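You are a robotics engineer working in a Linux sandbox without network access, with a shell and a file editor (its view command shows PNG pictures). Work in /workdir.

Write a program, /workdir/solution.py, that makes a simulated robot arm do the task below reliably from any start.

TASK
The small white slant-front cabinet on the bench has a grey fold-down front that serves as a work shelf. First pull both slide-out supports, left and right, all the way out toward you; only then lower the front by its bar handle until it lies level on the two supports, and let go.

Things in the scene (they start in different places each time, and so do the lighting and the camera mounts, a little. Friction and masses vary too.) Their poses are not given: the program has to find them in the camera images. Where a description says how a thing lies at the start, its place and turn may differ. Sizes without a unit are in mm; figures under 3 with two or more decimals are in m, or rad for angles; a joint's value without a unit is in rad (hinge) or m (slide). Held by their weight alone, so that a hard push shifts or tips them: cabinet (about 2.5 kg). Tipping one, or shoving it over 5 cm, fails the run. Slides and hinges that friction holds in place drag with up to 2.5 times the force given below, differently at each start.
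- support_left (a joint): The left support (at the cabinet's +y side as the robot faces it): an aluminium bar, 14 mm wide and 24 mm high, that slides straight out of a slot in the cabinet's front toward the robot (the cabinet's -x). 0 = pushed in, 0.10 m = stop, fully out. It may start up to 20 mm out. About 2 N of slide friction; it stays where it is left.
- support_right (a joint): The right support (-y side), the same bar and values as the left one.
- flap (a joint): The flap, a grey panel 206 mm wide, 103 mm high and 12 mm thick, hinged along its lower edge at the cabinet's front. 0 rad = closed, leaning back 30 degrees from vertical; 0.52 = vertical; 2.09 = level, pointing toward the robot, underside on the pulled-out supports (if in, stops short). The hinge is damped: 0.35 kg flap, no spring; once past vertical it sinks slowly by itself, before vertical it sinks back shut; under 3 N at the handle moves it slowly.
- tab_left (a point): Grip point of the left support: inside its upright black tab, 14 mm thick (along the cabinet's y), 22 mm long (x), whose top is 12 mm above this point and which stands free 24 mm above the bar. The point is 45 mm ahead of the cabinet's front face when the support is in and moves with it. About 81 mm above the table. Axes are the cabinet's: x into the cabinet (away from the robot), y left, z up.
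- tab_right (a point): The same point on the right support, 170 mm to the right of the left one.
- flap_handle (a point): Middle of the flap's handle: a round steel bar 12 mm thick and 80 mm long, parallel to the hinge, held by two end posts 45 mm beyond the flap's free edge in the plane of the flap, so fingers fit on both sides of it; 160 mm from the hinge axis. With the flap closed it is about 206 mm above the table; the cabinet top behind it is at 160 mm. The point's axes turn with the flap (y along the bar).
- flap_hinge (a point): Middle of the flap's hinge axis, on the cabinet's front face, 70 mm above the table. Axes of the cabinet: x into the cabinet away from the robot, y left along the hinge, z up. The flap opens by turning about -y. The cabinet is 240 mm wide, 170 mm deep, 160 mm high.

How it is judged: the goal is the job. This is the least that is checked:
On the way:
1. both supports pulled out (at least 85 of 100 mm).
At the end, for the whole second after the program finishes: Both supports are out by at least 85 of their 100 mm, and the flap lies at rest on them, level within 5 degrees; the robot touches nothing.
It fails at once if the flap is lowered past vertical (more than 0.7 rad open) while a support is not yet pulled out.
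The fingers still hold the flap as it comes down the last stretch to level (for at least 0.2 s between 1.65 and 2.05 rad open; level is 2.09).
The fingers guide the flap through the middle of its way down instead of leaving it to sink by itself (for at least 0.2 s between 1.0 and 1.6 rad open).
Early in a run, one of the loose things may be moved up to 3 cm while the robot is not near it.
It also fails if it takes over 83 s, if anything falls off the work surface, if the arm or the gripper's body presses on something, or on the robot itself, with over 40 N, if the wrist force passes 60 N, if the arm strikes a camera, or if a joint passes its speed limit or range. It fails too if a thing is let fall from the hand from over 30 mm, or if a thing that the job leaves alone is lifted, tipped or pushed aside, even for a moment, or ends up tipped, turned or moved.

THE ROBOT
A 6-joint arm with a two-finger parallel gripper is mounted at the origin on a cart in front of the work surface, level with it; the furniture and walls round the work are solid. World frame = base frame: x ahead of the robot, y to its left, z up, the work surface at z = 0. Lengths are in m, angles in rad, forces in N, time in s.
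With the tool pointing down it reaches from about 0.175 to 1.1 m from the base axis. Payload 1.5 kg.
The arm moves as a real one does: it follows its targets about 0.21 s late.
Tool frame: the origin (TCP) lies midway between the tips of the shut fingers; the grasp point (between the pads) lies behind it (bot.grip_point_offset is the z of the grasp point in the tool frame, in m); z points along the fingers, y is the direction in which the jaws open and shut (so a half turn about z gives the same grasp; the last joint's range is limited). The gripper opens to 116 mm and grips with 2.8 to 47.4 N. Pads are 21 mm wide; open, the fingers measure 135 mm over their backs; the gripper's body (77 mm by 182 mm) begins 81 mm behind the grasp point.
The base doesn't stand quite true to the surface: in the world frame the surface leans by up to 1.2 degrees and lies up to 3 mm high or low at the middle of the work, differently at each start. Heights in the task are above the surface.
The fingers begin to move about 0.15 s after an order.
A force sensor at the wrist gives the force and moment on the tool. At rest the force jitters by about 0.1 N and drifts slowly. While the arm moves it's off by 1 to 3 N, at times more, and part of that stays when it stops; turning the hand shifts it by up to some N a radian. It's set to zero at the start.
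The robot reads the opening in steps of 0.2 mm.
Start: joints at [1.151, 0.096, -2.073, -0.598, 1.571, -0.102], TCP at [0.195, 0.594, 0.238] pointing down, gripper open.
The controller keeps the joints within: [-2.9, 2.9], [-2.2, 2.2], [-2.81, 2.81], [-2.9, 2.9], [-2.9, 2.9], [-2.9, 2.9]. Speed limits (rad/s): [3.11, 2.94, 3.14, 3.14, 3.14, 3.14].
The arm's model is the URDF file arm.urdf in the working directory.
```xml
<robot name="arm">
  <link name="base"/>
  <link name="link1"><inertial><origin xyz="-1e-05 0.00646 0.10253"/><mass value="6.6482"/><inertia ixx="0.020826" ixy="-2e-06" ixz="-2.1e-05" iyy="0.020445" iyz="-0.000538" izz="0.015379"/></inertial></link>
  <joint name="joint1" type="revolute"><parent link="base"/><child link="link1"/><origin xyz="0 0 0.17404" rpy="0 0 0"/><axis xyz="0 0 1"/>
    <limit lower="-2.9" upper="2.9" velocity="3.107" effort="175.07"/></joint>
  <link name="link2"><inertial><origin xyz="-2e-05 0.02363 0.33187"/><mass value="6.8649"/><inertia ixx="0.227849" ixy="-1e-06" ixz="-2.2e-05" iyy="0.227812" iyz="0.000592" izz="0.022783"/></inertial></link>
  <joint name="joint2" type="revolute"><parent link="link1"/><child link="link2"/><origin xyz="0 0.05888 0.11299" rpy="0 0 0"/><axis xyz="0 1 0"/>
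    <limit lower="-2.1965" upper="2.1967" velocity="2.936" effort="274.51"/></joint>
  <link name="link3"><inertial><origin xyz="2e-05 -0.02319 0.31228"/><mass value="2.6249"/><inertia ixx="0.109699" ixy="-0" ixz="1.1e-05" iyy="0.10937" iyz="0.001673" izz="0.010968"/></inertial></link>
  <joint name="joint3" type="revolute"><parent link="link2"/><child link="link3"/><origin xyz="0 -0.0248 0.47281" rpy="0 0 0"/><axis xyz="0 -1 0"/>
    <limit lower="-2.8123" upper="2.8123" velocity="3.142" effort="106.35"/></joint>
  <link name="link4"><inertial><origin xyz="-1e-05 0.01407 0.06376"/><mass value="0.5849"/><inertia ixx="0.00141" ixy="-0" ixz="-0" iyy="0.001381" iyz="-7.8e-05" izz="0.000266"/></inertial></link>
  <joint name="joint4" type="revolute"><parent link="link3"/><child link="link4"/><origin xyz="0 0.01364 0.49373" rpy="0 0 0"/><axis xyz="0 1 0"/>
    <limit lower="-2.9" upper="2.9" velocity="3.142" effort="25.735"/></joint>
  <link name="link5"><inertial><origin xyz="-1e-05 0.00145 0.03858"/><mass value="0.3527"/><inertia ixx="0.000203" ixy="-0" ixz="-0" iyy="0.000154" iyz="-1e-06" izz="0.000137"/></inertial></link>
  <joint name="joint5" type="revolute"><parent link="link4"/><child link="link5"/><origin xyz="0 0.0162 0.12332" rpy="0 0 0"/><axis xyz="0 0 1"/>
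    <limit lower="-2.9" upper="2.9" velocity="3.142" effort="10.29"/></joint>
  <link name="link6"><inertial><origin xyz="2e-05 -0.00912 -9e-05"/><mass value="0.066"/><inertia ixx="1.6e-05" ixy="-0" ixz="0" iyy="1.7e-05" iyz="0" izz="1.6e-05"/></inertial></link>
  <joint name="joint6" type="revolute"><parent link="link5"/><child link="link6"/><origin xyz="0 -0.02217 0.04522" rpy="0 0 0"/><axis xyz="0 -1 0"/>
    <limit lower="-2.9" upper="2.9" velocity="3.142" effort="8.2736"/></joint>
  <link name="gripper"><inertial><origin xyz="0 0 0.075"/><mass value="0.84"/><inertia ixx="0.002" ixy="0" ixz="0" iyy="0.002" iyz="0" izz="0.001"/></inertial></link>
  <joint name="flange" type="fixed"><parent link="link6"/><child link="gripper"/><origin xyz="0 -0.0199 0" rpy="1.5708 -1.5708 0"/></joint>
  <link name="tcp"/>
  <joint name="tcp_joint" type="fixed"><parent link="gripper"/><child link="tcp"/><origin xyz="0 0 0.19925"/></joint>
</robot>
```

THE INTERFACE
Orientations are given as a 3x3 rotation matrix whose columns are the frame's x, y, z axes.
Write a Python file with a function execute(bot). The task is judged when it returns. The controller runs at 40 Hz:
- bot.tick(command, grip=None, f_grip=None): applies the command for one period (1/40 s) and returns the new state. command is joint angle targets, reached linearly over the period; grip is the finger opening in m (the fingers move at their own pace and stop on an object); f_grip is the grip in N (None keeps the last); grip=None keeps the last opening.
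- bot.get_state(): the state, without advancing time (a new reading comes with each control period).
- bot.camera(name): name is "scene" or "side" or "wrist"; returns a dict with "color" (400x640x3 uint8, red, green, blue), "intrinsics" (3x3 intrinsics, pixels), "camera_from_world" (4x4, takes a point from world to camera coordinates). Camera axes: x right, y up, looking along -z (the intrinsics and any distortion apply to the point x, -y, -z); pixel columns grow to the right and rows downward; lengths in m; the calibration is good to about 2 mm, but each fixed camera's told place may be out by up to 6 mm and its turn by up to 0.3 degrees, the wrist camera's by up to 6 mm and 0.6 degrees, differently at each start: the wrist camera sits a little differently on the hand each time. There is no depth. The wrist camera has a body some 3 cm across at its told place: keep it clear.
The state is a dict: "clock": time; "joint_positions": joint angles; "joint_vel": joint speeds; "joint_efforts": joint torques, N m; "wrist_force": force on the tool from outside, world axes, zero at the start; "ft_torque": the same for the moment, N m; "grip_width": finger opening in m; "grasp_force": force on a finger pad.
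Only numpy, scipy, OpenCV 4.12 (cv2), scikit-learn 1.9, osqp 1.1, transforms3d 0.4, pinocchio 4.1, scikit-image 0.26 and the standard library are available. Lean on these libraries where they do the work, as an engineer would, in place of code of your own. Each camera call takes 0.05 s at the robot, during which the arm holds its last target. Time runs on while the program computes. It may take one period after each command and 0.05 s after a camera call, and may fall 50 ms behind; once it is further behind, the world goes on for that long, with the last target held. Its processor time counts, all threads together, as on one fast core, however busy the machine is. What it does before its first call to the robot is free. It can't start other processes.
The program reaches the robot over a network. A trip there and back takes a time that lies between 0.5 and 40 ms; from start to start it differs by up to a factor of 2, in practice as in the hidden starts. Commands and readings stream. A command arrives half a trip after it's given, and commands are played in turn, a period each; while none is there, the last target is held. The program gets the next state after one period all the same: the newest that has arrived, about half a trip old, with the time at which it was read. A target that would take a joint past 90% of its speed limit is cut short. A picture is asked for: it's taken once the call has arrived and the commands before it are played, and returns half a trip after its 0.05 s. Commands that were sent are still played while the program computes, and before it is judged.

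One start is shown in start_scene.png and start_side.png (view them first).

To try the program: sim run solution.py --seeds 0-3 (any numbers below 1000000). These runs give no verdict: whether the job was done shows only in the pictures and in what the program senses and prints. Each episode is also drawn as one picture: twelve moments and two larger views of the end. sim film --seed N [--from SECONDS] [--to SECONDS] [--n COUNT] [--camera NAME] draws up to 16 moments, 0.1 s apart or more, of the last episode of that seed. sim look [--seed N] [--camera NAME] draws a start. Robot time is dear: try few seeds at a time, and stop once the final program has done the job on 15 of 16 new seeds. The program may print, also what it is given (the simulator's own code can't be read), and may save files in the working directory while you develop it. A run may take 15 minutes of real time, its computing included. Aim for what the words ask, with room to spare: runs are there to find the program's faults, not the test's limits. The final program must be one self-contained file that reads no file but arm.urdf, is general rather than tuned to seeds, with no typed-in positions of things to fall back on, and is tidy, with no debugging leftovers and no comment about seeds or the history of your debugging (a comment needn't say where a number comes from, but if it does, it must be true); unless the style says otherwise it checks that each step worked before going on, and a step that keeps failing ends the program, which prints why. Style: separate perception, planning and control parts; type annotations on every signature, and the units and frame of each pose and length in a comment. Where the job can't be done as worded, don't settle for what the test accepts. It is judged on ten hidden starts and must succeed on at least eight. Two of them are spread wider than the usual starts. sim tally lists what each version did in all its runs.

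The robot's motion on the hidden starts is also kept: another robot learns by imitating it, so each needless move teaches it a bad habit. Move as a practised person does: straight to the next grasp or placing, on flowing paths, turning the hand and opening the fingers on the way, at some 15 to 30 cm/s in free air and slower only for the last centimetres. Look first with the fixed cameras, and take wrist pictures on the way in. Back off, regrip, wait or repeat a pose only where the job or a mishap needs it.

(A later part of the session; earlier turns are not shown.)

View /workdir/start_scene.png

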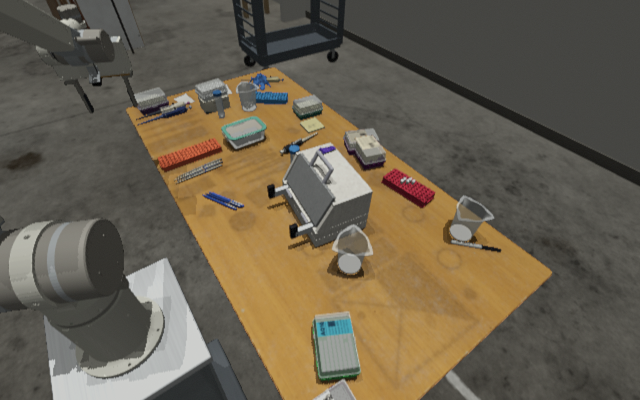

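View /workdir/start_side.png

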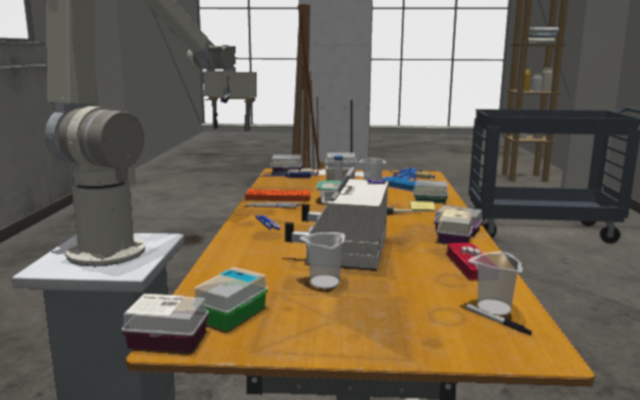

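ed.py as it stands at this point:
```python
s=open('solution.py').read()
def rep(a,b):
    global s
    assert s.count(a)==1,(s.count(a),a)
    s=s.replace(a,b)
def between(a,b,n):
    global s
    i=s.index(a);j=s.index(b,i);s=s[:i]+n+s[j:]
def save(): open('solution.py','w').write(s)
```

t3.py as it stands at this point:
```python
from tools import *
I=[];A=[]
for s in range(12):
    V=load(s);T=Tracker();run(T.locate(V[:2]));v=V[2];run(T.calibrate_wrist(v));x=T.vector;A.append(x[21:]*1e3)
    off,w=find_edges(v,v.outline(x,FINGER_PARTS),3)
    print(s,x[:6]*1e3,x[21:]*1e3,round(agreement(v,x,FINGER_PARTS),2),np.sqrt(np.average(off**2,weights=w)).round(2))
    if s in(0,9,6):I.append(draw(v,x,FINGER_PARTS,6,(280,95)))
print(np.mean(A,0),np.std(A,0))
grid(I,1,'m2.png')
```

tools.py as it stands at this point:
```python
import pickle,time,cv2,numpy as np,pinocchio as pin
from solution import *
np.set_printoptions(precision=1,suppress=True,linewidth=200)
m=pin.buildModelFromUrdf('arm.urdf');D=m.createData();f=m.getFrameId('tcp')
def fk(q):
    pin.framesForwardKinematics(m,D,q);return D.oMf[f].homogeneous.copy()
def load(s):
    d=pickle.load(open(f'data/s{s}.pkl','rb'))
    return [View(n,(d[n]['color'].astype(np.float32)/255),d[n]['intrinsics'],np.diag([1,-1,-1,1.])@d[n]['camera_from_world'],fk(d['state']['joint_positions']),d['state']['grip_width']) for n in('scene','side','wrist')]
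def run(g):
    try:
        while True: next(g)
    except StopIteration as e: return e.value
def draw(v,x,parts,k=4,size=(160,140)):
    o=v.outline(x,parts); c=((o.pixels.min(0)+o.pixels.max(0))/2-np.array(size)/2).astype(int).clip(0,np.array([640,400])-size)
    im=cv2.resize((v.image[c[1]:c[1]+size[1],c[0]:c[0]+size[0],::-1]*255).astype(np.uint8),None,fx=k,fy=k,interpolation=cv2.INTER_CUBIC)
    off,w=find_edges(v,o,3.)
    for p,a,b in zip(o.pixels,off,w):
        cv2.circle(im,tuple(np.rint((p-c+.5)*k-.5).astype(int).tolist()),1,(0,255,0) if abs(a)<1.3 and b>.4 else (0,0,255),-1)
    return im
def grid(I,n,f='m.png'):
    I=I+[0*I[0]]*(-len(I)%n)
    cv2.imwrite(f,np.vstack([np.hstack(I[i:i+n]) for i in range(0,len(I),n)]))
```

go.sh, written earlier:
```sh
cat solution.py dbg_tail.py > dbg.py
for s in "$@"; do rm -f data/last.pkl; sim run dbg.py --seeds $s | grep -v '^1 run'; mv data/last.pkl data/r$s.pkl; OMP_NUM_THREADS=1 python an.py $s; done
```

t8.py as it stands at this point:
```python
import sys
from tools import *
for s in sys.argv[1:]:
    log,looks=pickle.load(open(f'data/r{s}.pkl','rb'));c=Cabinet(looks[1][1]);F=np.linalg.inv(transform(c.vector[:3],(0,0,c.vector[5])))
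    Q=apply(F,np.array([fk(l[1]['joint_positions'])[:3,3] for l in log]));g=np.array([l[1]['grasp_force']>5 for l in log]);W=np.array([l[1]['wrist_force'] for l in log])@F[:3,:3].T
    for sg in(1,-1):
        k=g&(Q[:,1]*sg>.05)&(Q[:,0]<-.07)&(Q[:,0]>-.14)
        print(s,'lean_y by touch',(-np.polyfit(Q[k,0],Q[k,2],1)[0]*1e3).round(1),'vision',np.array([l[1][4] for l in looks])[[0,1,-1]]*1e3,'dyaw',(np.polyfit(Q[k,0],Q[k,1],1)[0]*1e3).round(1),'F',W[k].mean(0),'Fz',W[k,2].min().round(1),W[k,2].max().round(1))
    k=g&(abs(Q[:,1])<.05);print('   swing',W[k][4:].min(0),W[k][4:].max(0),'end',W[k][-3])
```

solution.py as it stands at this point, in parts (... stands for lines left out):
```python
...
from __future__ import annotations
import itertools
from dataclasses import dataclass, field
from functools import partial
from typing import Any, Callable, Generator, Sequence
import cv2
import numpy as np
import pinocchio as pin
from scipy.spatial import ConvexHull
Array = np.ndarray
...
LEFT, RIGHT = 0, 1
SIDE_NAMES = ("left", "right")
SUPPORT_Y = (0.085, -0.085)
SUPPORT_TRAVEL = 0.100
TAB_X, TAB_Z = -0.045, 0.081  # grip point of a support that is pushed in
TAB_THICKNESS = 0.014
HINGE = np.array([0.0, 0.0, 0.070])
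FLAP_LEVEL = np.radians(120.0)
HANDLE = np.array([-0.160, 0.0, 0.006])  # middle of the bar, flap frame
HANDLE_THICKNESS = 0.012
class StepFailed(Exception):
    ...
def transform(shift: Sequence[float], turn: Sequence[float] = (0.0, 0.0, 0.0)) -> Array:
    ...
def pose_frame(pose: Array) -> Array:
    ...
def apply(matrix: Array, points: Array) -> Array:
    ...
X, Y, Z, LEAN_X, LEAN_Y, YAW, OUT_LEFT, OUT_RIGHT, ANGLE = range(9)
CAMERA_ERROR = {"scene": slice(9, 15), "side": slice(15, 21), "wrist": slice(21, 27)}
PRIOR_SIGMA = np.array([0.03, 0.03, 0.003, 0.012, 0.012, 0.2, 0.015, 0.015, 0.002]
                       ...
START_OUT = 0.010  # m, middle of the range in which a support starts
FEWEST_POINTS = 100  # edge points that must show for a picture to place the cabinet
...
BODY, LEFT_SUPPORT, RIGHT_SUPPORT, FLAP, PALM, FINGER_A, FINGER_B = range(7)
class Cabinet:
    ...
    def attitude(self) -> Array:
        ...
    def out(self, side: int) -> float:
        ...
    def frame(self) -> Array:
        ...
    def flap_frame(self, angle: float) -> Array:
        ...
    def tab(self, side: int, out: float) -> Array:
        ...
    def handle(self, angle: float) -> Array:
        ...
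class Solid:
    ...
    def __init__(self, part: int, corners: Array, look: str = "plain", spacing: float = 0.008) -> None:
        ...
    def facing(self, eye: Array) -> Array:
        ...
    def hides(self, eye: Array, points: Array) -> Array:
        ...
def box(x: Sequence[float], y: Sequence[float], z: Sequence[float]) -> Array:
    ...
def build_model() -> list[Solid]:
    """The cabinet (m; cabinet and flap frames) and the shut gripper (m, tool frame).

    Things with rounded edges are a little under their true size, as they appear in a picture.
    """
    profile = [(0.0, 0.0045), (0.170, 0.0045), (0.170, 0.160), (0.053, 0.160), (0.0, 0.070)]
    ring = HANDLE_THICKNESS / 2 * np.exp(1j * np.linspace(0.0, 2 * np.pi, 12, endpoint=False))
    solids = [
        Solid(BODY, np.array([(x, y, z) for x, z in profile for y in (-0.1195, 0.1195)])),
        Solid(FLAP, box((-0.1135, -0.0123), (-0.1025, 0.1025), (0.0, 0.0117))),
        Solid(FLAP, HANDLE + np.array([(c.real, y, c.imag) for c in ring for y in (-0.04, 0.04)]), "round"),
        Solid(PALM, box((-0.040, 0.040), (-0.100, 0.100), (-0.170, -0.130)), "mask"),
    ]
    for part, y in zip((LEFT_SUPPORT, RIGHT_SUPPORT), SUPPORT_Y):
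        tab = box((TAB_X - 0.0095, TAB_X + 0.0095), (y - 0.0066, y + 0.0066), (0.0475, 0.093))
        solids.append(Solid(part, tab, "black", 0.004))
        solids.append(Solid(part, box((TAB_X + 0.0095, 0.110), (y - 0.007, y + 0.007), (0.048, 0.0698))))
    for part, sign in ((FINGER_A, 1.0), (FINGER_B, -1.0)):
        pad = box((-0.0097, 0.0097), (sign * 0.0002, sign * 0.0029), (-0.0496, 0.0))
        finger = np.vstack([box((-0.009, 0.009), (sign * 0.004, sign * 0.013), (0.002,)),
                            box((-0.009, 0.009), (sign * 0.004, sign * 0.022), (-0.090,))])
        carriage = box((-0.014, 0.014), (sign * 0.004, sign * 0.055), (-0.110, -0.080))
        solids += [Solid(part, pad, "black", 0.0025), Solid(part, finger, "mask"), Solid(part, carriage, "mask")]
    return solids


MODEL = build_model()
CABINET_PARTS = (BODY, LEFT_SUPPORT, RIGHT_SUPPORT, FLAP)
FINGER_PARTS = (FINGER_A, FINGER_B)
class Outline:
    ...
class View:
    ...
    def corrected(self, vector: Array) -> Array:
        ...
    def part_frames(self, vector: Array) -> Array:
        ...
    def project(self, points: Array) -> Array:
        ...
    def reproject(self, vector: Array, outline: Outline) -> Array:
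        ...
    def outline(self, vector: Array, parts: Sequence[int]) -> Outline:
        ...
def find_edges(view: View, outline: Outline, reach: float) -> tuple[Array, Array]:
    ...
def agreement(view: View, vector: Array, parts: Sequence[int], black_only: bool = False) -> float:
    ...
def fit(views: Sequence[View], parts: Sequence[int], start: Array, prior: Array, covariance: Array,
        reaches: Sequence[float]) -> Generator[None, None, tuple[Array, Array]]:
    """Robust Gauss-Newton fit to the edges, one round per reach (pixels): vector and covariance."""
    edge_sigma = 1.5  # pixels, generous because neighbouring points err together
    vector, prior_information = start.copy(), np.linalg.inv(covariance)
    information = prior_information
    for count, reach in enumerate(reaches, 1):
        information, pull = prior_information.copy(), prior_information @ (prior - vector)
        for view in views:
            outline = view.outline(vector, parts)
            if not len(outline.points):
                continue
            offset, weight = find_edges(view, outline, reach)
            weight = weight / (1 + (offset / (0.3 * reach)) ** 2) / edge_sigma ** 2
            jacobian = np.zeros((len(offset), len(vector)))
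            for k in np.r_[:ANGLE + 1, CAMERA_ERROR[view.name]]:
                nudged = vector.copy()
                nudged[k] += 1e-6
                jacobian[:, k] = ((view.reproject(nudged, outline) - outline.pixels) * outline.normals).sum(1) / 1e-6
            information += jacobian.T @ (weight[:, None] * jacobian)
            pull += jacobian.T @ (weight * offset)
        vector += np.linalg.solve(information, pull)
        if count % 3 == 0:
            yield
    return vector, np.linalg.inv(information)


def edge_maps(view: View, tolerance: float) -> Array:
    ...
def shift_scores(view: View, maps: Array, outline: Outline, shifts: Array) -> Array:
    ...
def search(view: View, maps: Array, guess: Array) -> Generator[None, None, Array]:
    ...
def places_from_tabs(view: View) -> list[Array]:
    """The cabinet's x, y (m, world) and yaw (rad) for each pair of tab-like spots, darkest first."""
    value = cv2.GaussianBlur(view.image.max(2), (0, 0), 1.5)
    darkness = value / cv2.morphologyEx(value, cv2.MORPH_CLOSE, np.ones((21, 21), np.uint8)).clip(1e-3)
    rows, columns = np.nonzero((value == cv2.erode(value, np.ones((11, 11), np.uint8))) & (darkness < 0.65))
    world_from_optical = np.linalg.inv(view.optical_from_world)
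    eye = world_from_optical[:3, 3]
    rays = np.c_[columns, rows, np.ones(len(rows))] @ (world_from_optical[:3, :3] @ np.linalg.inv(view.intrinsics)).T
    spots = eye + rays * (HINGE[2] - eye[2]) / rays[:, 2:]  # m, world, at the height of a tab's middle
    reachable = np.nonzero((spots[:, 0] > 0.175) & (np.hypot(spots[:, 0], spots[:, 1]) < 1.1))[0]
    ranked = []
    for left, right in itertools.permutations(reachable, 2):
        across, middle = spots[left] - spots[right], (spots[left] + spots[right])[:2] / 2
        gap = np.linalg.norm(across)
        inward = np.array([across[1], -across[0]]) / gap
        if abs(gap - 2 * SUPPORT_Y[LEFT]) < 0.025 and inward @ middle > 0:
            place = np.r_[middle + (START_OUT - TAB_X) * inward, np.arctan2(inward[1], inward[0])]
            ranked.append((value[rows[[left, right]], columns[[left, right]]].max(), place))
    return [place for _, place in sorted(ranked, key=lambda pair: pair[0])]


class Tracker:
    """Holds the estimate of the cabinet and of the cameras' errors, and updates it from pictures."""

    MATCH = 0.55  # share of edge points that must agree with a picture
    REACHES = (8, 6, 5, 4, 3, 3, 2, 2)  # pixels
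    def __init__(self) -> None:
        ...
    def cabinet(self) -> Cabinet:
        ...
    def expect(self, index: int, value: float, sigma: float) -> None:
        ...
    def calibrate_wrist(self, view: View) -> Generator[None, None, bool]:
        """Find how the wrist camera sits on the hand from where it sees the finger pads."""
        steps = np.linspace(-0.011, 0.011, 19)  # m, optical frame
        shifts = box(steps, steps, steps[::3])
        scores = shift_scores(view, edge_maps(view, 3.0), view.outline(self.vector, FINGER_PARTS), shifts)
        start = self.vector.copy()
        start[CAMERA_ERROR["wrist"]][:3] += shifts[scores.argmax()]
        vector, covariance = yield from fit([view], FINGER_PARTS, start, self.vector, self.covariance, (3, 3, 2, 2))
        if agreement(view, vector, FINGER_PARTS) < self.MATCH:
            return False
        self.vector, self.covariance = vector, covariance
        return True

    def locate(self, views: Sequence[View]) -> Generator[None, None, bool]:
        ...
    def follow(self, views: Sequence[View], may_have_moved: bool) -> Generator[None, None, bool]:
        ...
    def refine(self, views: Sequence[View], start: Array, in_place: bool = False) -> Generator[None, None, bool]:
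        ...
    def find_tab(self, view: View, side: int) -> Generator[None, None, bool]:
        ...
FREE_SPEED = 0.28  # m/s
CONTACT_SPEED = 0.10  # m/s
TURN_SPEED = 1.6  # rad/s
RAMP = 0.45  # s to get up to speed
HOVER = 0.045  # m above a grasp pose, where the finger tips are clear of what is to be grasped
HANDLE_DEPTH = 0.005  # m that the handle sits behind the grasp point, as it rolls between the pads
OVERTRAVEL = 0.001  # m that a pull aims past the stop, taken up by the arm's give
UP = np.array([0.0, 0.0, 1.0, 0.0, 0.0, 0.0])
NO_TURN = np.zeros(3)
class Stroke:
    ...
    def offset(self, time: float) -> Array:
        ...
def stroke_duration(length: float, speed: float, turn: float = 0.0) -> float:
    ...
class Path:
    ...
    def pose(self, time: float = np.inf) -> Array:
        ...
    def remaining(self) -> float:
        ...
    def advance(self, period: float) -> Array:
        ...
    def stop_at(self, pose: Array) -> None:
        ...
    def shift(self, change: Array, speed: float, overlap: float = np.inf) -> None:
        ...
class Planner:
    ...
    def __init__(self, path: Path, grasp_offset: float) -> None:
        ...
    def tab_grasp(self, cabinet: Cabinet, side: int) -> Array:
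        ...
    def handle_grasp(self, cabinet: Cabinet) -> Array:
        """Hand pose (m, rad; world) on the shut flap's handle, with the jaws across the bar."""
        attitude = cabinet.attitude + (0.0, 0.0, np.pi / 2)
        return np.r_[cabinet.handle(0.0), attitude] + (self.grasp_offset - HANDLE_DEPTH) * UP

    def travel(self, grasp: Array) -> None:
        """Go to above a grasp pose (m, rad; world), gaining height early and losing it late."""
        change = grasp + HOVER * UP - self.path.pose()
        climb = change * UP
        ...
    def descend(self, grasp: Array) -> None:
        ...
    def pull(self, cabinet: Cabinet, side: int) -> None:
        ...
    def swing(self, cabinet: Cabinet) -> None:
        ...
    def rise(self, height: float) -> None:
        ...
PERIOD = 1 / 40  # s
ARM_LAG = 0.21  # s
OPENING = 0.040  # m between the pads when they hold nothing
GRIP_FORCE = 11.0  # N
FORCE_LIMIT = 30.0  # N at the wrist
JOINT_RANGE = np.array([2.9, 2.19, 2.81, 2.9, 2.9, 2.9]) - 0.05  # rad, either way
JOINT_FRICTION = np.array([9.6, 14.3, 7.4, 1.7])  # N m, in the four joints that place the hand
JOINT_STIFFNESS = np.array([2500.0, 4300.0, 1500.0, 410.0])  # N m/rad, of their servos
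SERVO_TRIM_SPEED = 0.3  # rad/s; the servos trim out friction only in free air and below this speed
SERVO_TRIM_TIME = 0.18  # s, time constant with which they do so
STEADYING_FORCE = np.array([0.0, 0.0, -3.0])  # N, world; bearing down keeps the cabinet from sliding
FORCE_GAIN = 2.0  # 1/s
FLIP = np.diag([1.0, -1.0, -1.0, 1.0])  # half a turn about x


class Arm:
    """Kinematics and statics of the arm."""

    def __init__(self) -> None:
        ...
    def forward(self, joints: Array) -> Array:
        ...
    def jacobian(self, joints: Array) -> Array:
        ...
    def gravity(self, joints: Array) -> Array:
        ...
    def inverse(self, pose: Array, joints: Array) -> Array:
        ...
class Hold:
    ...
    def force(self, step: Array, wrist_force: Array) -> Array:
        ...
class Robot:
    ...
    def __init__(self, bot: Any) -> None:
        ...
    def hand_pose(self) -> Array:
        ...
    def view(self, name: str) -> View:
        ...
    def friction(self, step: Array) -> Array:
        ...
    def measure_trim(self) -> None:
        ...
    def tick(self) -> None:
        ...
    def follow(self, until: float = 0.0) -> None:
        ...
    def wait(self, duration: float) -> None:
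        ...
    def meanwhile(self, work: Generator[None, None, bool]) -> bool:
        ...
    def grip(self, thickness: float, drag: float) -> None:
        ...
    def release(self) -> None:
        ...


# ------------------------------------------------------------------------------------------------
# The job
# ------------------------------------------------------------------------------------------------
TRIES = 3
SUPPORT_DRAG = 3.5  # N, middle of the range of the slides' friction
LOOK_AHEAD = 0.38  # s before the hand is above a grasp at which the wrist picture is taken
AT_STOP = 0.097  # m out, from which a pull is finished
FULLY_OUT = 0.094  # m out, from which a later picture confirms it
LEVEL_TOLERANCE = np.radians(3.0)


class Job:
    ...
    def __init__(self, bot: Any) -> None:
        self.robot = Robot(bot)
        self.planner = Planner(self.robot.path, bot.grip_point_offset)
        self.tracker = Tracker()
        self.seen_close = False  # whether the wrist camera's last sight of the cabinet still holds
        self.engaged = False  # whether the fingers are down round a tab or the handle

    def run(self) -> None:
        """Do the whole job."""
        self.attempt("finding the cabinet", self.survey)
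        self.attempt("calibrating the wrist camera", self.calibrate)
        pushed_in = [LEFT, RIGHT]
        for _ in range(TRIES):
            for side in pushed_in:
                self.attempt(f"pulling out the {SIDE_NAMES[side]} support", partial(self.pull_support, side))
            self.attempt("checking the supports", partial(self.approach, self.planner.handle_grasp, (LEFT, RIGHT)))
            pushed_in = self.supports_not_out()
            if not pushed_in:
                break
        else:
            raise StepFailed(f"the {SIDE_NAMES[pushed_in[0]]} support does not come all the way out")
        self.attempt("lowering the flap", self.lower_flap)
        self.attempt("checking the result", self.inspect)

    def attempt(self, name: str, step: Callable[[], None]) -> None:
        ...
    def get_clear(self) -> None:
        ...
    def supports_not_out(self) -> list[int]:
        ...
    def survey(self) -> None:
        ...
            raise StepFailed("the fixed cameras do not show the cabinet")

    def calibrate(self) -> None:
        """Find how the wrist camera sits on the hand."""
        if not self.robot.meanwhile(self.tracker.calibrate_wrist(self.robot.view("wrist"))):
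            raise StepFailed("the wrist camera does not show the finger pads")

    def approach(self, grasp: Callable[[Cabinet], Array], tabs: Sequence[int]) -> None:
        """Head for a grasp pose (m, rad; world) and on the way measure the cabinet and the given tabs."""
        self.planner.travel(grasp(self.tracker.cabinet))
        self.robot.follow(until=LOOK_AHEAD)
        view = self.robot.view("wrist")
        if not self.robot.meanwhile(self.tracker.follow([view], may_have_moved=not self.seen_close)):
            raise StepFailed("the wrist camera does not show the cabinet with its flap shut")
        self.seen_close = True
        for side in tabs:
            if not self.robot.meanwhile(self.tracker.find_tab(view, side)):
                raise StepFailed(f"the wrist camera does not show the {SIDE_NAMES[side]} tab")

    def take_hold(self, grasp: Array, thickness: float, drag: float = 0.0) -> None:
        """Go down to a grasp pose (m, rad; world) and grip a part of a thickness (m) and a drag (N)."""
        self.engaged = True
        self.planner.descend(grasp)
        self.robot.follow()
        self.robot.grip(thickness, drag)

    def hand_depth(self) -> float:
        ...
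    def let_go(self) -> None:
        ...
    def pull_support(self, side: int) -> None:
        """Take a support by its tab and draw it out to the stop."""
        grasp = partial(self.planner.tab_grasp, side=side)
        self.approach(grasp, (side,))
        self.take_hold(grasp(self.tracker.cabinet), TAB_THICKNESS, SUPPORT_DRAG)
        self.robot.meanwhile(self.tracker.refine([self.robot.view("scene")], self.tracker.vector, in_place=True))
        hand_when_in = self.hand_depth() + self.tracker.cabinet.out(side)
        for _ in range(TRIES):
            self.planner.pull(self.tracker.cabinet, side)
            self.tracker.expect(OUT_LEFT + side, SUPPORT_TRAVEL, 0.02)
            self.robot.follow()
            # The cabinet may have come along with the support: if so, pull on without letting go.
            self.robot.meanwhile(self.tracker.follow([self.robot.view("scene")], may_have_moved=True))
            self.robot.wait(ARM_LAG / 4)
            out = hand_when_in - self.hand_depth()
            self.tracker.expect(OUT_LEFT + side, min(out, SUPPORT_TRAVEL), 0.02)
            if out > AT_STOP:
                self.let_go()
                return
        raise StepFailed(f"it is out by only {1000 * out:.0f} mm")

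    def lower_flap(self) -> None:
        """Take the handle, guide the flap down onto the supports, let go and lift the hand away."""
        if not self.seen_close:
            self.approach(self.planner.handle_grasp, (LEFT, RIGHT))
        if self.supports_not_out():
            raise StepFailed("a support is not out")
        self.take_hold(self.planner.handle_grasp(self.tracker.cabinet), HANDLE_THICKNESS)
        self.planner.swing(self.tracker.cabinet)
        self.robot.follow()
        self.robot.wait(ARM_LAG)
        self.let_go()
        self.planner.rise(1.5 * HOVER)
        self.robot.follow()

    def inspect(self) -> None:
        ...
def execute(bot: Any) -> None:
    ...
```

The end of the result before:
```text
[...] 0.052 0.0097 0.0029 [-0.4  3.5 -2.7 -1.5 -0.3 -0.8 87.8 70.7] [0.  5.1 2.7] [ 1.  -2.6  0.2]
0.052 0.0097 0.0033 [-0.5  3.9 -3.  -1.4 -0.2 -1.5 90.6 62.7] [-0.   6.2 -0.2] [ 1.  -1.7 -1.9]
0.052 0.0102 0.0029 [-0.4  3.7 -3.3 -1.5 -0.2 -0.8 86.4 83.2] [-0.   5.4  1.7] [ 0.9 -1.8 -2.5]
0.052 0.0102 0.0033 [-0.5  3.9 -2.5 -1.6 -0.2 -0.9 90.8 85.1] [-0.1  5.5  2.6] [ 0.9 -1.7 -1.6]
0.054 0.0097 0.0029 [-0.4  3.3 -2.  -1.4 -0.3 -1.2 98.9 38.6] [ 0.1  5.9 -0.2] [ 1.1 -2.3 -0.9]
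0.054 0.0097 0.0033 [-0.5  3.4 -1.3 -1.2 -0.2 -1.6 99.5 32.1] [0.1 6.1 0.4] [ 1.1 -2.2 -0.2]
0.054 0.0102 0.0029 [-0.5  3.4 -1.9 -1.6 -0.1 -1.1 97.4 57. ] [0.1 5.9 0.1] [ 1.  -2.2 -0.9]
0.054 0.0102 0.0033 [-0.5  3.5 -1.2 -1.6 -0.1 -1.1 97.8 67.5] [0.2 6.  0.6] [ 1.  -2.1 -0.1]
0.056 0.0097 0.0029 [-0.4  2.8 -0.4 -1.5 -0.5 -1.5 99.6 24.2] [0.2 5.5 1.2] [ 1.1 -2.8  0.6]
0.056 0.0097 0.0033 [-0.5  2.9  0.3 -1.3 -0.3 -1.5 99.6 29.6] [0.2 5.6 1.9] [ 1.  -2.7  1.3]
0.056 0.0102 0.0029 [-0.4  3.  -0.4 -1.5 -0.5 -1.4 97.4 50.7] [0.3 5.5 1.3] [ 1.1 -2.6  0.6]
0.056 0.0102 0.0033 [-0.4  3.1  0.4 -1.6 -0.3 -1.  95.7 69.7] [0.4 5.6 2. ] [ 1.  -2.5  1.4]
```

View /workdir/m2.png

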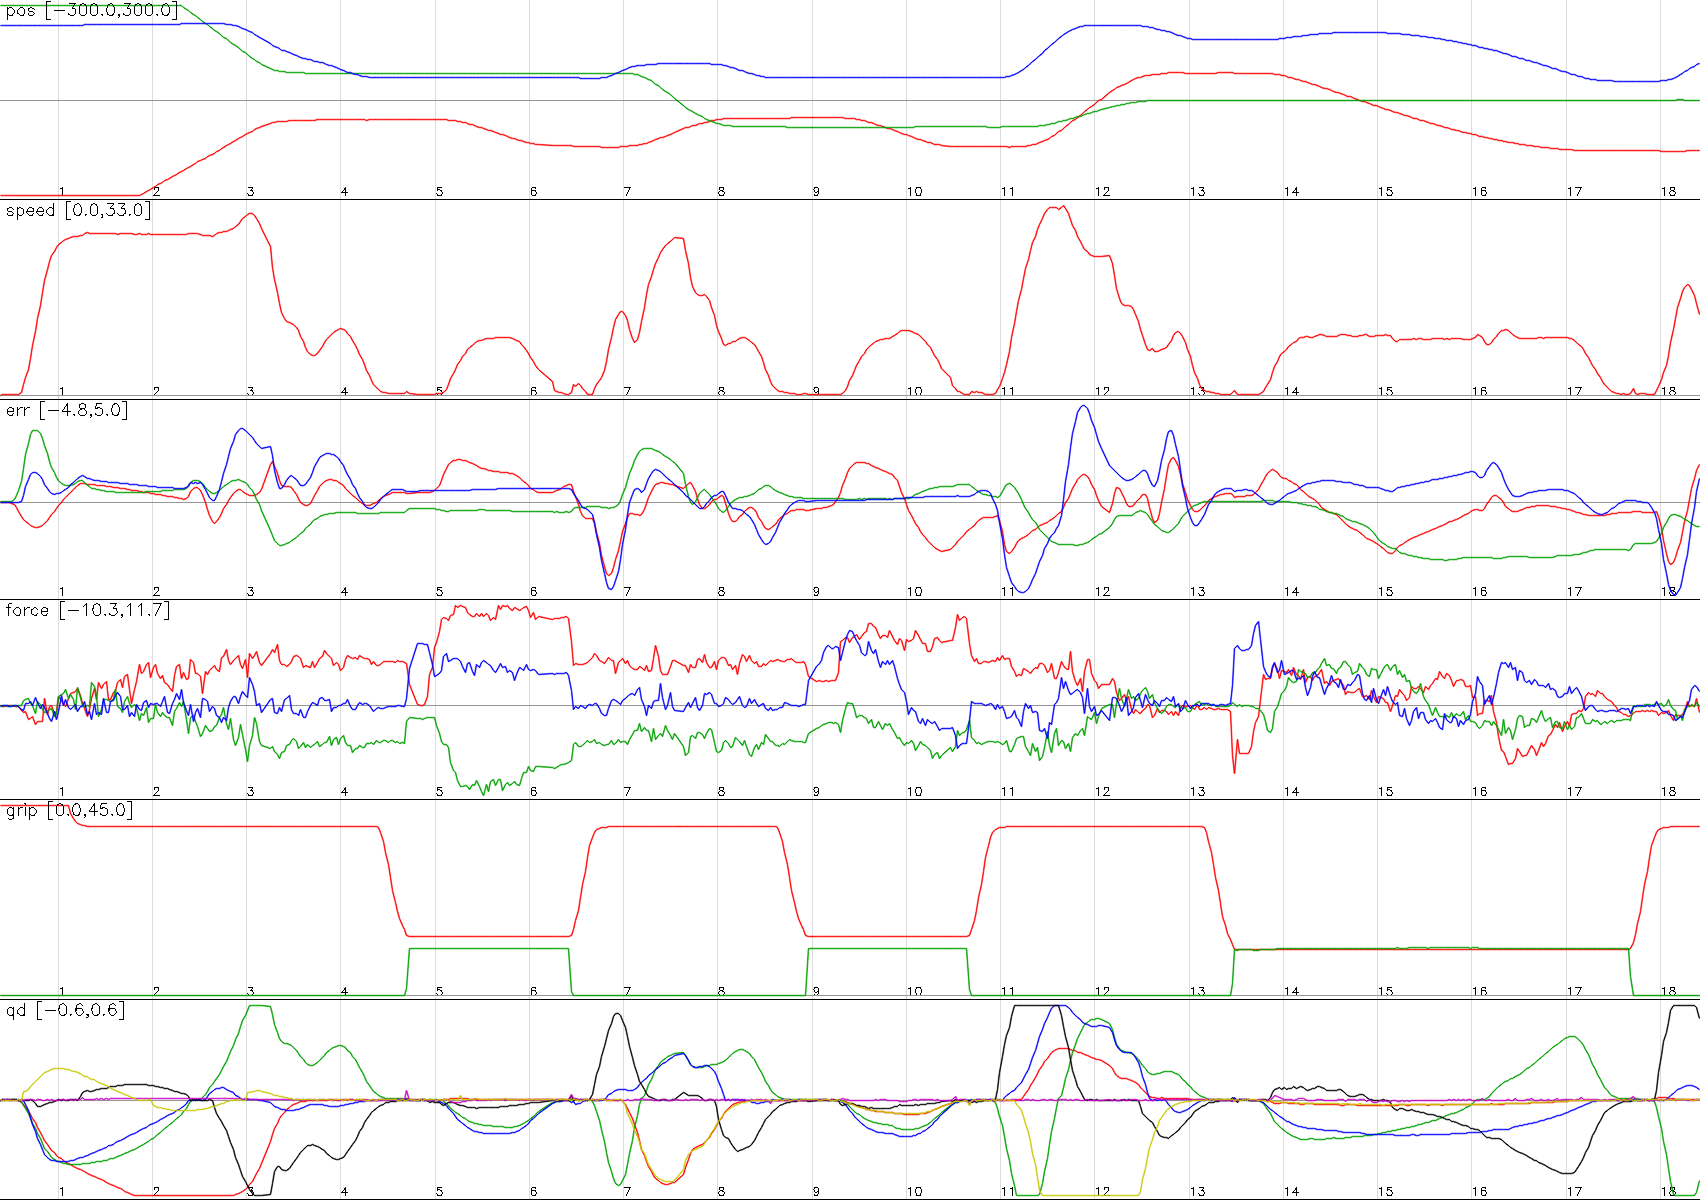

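```bash
cd /workdir; python - <<'E'
from ed import *
rep("sign * 0.0029), (-0.0496","sign * 0.003), (-0.0555")
rep("self.covariance, (3, 3, 2, 2))","self.covariance, self.REACHES)")
rep("FORCE_GAIN = 2.0","FORCE_GAIN = 3.0");rep("0.0, 0.0, -3.0])","0.0, 0.0, -2.5])")
rep('''        vector += np.linalg.solve(information, pull)
        if count % 3 == 0:''','''        vector += np.linalg.solve(information, pull)
        if count % 3 == 0 or len(views) > 1:''')
between('''        """Hand pose (m, rad; world) on the shut flap's''','''        return np.r_[cabinet.handle(0.0)''','''        """Hand pose (m, rad; world) on the shut flap's handle, with the jaws across the bar.

        Unless the hand has turned already, it turns the way that keeps its camera away from the forearm.
        """
        outward, present = np.arctan2(cabinet.vector[Y], cabinet.vector[X]), self.path.pose()[YAW]
        attitude = min((cabinet.attitude + (0.0, 0.0, turn) for turn in (np.pi / 2, -np.pi / 2)),
                       key=lambda angles: abs(angles[2] - outward) + abs(angles[2] - present))
''')
rep("LOOK_AHEAD = 0.38  # s before the hand is above a grasp at which the wrist picture is taken","TAB_LOOK, HANDLE_LOOK = 0.38, 0.2  # s before the hand is above a grasp, when the wrist picture is taken")
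rep('''partial(self.approach, self.planner.handle_grasp, (LEFT, RIGHT)))''','self.approach_handle)')
rep('"checking the supports"','"approaching the handle"')
rep("self.approach(self.planner.handle_grasp, (LEFT, RIGHT))","self.approach_handle()")
rep("        self.engaged = False  # whether","        self.cameras_aligned = False  # whether the fixed cameras have been matched to the wrist camera\n        self.engaged = False  # whether")
between("    def approach(","    def take_hold",'''    def fixed_views(self) -> list[View]:
        """Pictures from the fixed cameras, first the one in which the working arm hides less."""
        return [self.robot.view("side"), self.robot.view("scene")]

    def approach(self, grasp: Array, look: float, tabs: Sequence[int]) -> View:
        """Head for a grasp pose (m, rad; world); a time (s) before arriving, measure the cabinet and tabs."""
        self.planner.travel(grasp)
        self.robot.follow(until=look)
        view = self.robot.view("wrist")
        if not self.robot.meanwhile(self.tracker.follow([view], may_have_moved=not self.seen_close)):
            self.robot.meanwhile(self.tracker.follow(self.fixed_views(), may_have_moved=True))
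            raise StepFailed("the wrist camera does not show the cabinet where it should be")
        self.seen_close = True
        for side in tabs:
            if not self.robot.meanwhile(self.tracker.find_tab(view, side)):
                raise StepFailed(f"the wrist camera does not show the {SIDE_NAMES[side]} tab")
        return view

    def approach_handle(self) -> None:
        """Head for the handle, and on the way measure both supports and see that the flap is shut."""
        view = self.approach(self.planner.handle_grasp(self.tracker.cabinet), HANDLE_LOOK, (LEFT, RIGHT))
        if agreement(view, self.tracker.vector, (FLAP,)) < Tracker.FLAP_MATCH:
            raise StepFailed("the wrist camera does not show the flap shut")

''')
rep("    REACHES = (","    FLAP_MATCH = 0.45  # the same for the flap alone, some of whose edges are grey on grey\n    REACHES = (")
between("        grasp = partial(self.planner.tab","    def lower_flap",'''        self.approach(self.planner.tab_grasp(self.tracker.cabinet, side), TAB_LOOK, (side,))
        self.take_hold(self.planner.tab_grasp(self.tracker.cabinet, side), TAB_THICKNESS, SUPPORT_DRAG)
        hand_when_in = self.hand_depth() + self.tracker.cabinet.out(side)  # m, cabinet frame
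        self.planner.pull(self.tracker.cabinet, side)
        if not self.cameras_aligned:
            alignment = self.tracker.refine(self.fixed_views(), self.tracker.vector, in_place=True)
            self.cameras_aligned = self.robot.meanwhile(alignment)
        for _ in range(TRIES):
            self.tracker.expect(OUT_LEFT + side, SUPPORT_TRAVEL, 0.02)
            self.robot.follow()
            # The cabinet may have come along with the support: if so, pull on without letting go.
            self.robot.meanwhile(self.tracker.follow(self.fixed_views(), may_have_moved=False))
            self.robot.wait(2 * PERIOD)
            out = hand_when_in - self.hand_depth()
            self.tracker.expect(OUT_LEFT + side, min(out, SUPPORT_TRAVEL), 0.02)
            if out > AT_STOP:
                self.let_go()
                return
            self.planner.pull(self.tracker.cabinet, side)
        raise StepFailed(f"it is out by only {1000 * out:.0f} mm")

''')
save()
E
python t3.py | tail -13
python - <<'E'
from tools import *
a=Arm();q=np.array([0,0.096,-2.073,-0.598,1.571,0])
for r in np.arange(.6,.16,-.02):
    try:q=a.inverse(np.array([r,0,.06,0,0,0]),q)
    except StepFailed: print('fail',r);break
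print(r,q)
E
sed -i 's/^    for sg in(1,-1):/    W0=W.copy()\n    for i in range(1,len(g)):\n        if g[i] and not g[i-1]: W[i:]=W0[i:]-W0[i-6]\n&/' t8.py
sh go.sh 9 20 21; python t8.py 9 20 21
```

```text
0 [ 510.  -133.6    0.9   17.8    0.2 -245.6] [ 1.9  5.3 -1.7 -2.  -4.3 -4.9] 1.0 0.21
1 [ 633.3   24.6   -2.6    3.8    9.1 -184.9] [-4.1  4.2 -1.1 -2.3 -2.3 -3.3] 1.0 0.19
2 [558.5 -35.1  -1.3  18.1 -14.2 146.9] [ 0.2  5.6  1.1 -1.4  2.5  3. ] 0.96 0.25
3 [536.6  39.5  -1.2   1.4 -20.7 266.3] [ 0.1  2.1 -3.3 -2.1 -2.9 -2.8] 1.0 0.16
4 [ 550.9    3.3    1.1    4.2    7.9 -172.9] [-0.2 -0.4  3.2 -1.  -1.2 -4.5] 1.0 0.25
5 [ 519.2  102.9    1.3   16.2   -3.  -369.2] [ 1.1 -2.6  0.4  1.2  0.2  2.2] 1.0 0.18
6 [618.6  35.8   1.2   9.5   4.1  86.1] [ 1.6  3.  -5.  -2.3 -1.5 -3.6] 1.0 0.21
7 [ 550.3   -3.8    0.8   18.2   -6.  -157.4] [-2.1  2.3 -2.1 -2.8  0.7 -4.2] 1.0 0.23
8 [ 562.1  -34.5   -1.2    1.     4.2 -346.8] [-2.6  3.4 -1.7 -2.   2.2  3.8] 1.0 0.17
9 [567.3  48.4  -0.5   9.2   0.8 615.2] [ 1.9  2.4 -2.4  0.5  1.  -0.9] 1.0 0.2
10 [ 577.8   31.6    1.9   13.    10.  -160.6] [-3.8  4.4  2.9 -1.4 -3.  -3.8] 1.0 0.21
11 [ 586.6  -32.1   -2.    -5.   -13.3 -170.7] [ 1.   5.6  2.4 -2.   3.8  0.9] 0.99 0.34
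[-0.4  2.9 -0.6 -1.5 -0.4 -1.5] [2.1 2.4 2.5 1.1 2.4 3. ]
fail 0.33999999999999975
0.33999999999999975 [-0.2  0.  -2.8 -1.2  1.6 -0.2]
seed 9: ran (19.9 s, 0.21 s of it while the program computed)
  peaks (forces smoothed over 0.04 s; joint_speed as a share of its limit): {'wrist_N': 13.21, 'joint_speed': 0.63}
  printed:
    Done: the supports are out by 98.2 and 98.5 mm and the flap is 0.1 degrees from level.
seed 9 drawn, picture: /workdir/pics/film_20_9.png
    0.0 True [567.4  47.9  -0.5   9.9   1.7 615.6   7.1  13.8  -0. ] [0.88, 0.78] tabs [1.0, 1.0] flap [0.78, 0.61] 419
    3.0 True [572.4  44.   -2.2   6.6   3.3 613.4   6.8  14.5  -0.5] [0.86] tabs [0.96, 1.0] flap [0.82] 257
    4.6 True [572.4  44.2  -2.2   7.1   3.6 614.8   6.8  14.5  -0.6] [0.75, 0.85] tabs [0.92, 0.81] flap [0.57, 0.72] 384
    5.8 True [572.3  44.2  -2.1   7.6   4.2 617.3  95.3  14.4  -0.5] [0.75, 0.88] tabs [0.75, 0.72] flap [0.54, 0.8] 420
    7.4 True [573.3  43.4  -1.9   6.7   4.3 618.4  97.9  14.6  -0.3] [0.86] tabs [0.96, 0.9] flap [0.76] 254
   10.0 True [572.6  43.3  -2.1   6.2   5.  623.2  97.9  96.   -0.2] [0.78, 0.66] tabs [0.89, 0.96] flap [0.43, 0.67] 372
   12.1 True [573.5  43.5  -3.1   3.7   6.  619.1  97.9 100.6  -0.6] [0.88] tabs [0.9, 0.86] flap [0.76] 339
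   18.3 True [ 572.2   42.8   -1.9    2.4    7.2  619.4   98.2   98.5 2092.6] [0.83, 0.83, 0.88] tabs [0.81, 0.72] flap [0.9, 0.86, 0.85] 215
  cam [ 1.6  2.9 -2.6  4.1  2.5 -0.7] Fmax [16.6  9.8 10.9]
seed 20: ran (20.08 s, 0.22 s of it while the program computed)
  peaks (forces smoothed over 0.04 s; joint_speed as a share of its limit): {'wrist_N': 9.17, 'joint_speed': 0.59}
  printed:
    Done: the supports are out by 98.6 and 99.1 mm and the flap is -1.4 degrees from level.
seed 20 drawn, picture: /workdir/pics/film_21_20.png
    0.0 True [591.3  21.6   0.4  -8.9 -13.5  99.7  17.7   1.5  -0.5] [0.9, 0.78] tabs [0.86, 1.0] flap [0.81, 0.76] 420
    3.1 True [591.4  22.4  -1.   -9.5 -15.   95.2  17.8   1.   -0.4] [0.89] tabs [1.0, 1.0] flap [0.86] 244
    4.7 True [591.6  22.5  -0.9  -9.3 -16.1  96.8  18.1   1.2  -0.8] [0.76, 0.89] tabs [0.39, 0.78] flap [0.75, 0.78] 406
    5.8 True [591.1  21.9  -0.8  -9.5 -17.  103.   98.4   1.3  -1.3] [0.75, 0.9] tabs [0.17, 0.83] flap [0.74, 0.79] 436
    7.4 True [591.6  22.3  -0.5  -9.8 -16.3  99.2  98.3   1.1  -1.2] [0.81] tabs [0.82, 1.0] flap [0.98] 255
   10.2 True [591.2  22.2  -0.8  -9.9 -16.8  99.4  98.4  99.8  -1.7] [0.77, 0.84] tabs [0.82, 0.24] flap [0.76, 0.69] 450
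   12.2 True [590.6  22.4  -0.2 -10.1 -17.8  94.5  98.3 100.   -1.2] [0.92] tabs [0.79, 0.89] flap [0.88] 337
   18.5 True [ 589.4   21.5    0.3  -10.2  -17.7   95.7   98.6   99.1 2119.1] [0.81, 0.88, 0.8] tabs [0.72, 0.72] flap [0.82, 0.78, 0.86] 210
  cam [ 0.6  1.9 -3.1 -3.8 -4.9 -2.9] Fmax [10.4  9.9  7.8]
seed 21: ran (20.04 s, 0.2 s of it while the program computed)
  peaks (forces smoothed over 0.04 s; joint_speed as a share of its limit): {'wrist_N': 9.39, 'joint_speed': 0.48}
  printed:
    Done: the supports are out by 100.8 and 99.7 mm and the flap is 0.1 degrees from level.
seed 21 drawn, picture: /workdir/pics/film_22_21.png
    0.0 True [ 616.4   59.3    0.8    0.7   13.1 -151.6    4.9    4.    -0.2] [0.91, 0.92] tabs [1.0, 0.86] flap [0.83, 0.92] 420
    3.0 True [ 618.1   59.1   -1.    -2.6   12.5 -153.     4.9    4.    -0.1] [0.92] tabs [1.0, 1.0] flap [0.89] 242
    4.7 True [ 618.    59.2   -0.9   -1.6   12.7 -152.9    4.9    4.1   -0.1] [0.92, 0.91] tabs [0.93, 0.96] flap [0.93, 0.82] 403
    5.9 True [ 617.2   59.1   -0.9   -1.4   12.6 -148.5  100.     4.1   -0.1] [0.92, 0.93] tabs [0.72, 1.0] flap [0.93, 0.83] 444
    7.5 True [ 616.9   58.8   -1.6   -1.9   13.1 -151.1  100.7    4.1    0.1] [0.82] tabs [1.0, 0.9] flap [0.77] 240
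   10.2 True [ 616.2   59.8   -1.5   -2.    13.2 -152.6  100.6   97.4    0. ] [0.91, 0.92] tabs [1.0, 0.72] flap [0.94, 0.83] 478
   12.2 True [ 615.6   61.3   -1.2   -2.1   11.7 -165.   100.7   99.7    0.5] [0.89] tabs [0.86, 1.0] flap [0.85] 365
   18.4 True [ 615.    60.3   -0.8   -1.7   12.  -164.9  100.8   99.7 2092.9] [0.73, 0.92, 0.82] tabs [0.5, 0.78] flap [0.7, 0.86, 0.76] 186
  cam [-1.6  0.4 -2.8 -0.4  8.4 -1.3] Fmax [13.8  4.9  8.2]
9 lean_y by touch 13.5 vision [1.7 3.3 7.2] dyaw 9.3 F [2.8 1.8 6.9] Fz 6.1 8.3
9 lean_y by touch 12.0 vision [1.7 3.3 7.2] dyaw 11.4 F [5.  1.2 7.5] Fz 6.2 8.7
   swing [-7.3 -3.6 -1.2] [ 5.7  6.2 10.9] end [-7.2  2.6 10.6]
20 lean_y by touch -11.3 vision [-13.5 -15.  -17.7] dyaw 11.8 F [ 5.1 -0.7  2.9] Fz 1.3 4.4
20 lean_y by touch -11.1 vision [-13.5 -15.  -17.7] dyaw 4.9 F [5.1 1.  3.7] Fz 1.1 5.1
   swing [-6.6 -3.2 -1.3] [6.2 5.8 6.3] end [-0.9  0.  -0.2]
21 lean_y by touch 16.4 vision [13.1 12.5 12. ] dyaw 6.0 F [ 4.9 -0.7 -3.3] Fz -6.6 3.3
21 lean_y by touch 15.1 vision [13.1 12.5 12. ] dyaw -8.6 F [6.1 1.8 2.6] Fz 0.8 4.3
   swing [-6.7 -3.2 -2. ] [6.3 2.1 7.5] end [ 3.  -1.3 -1.3]
```

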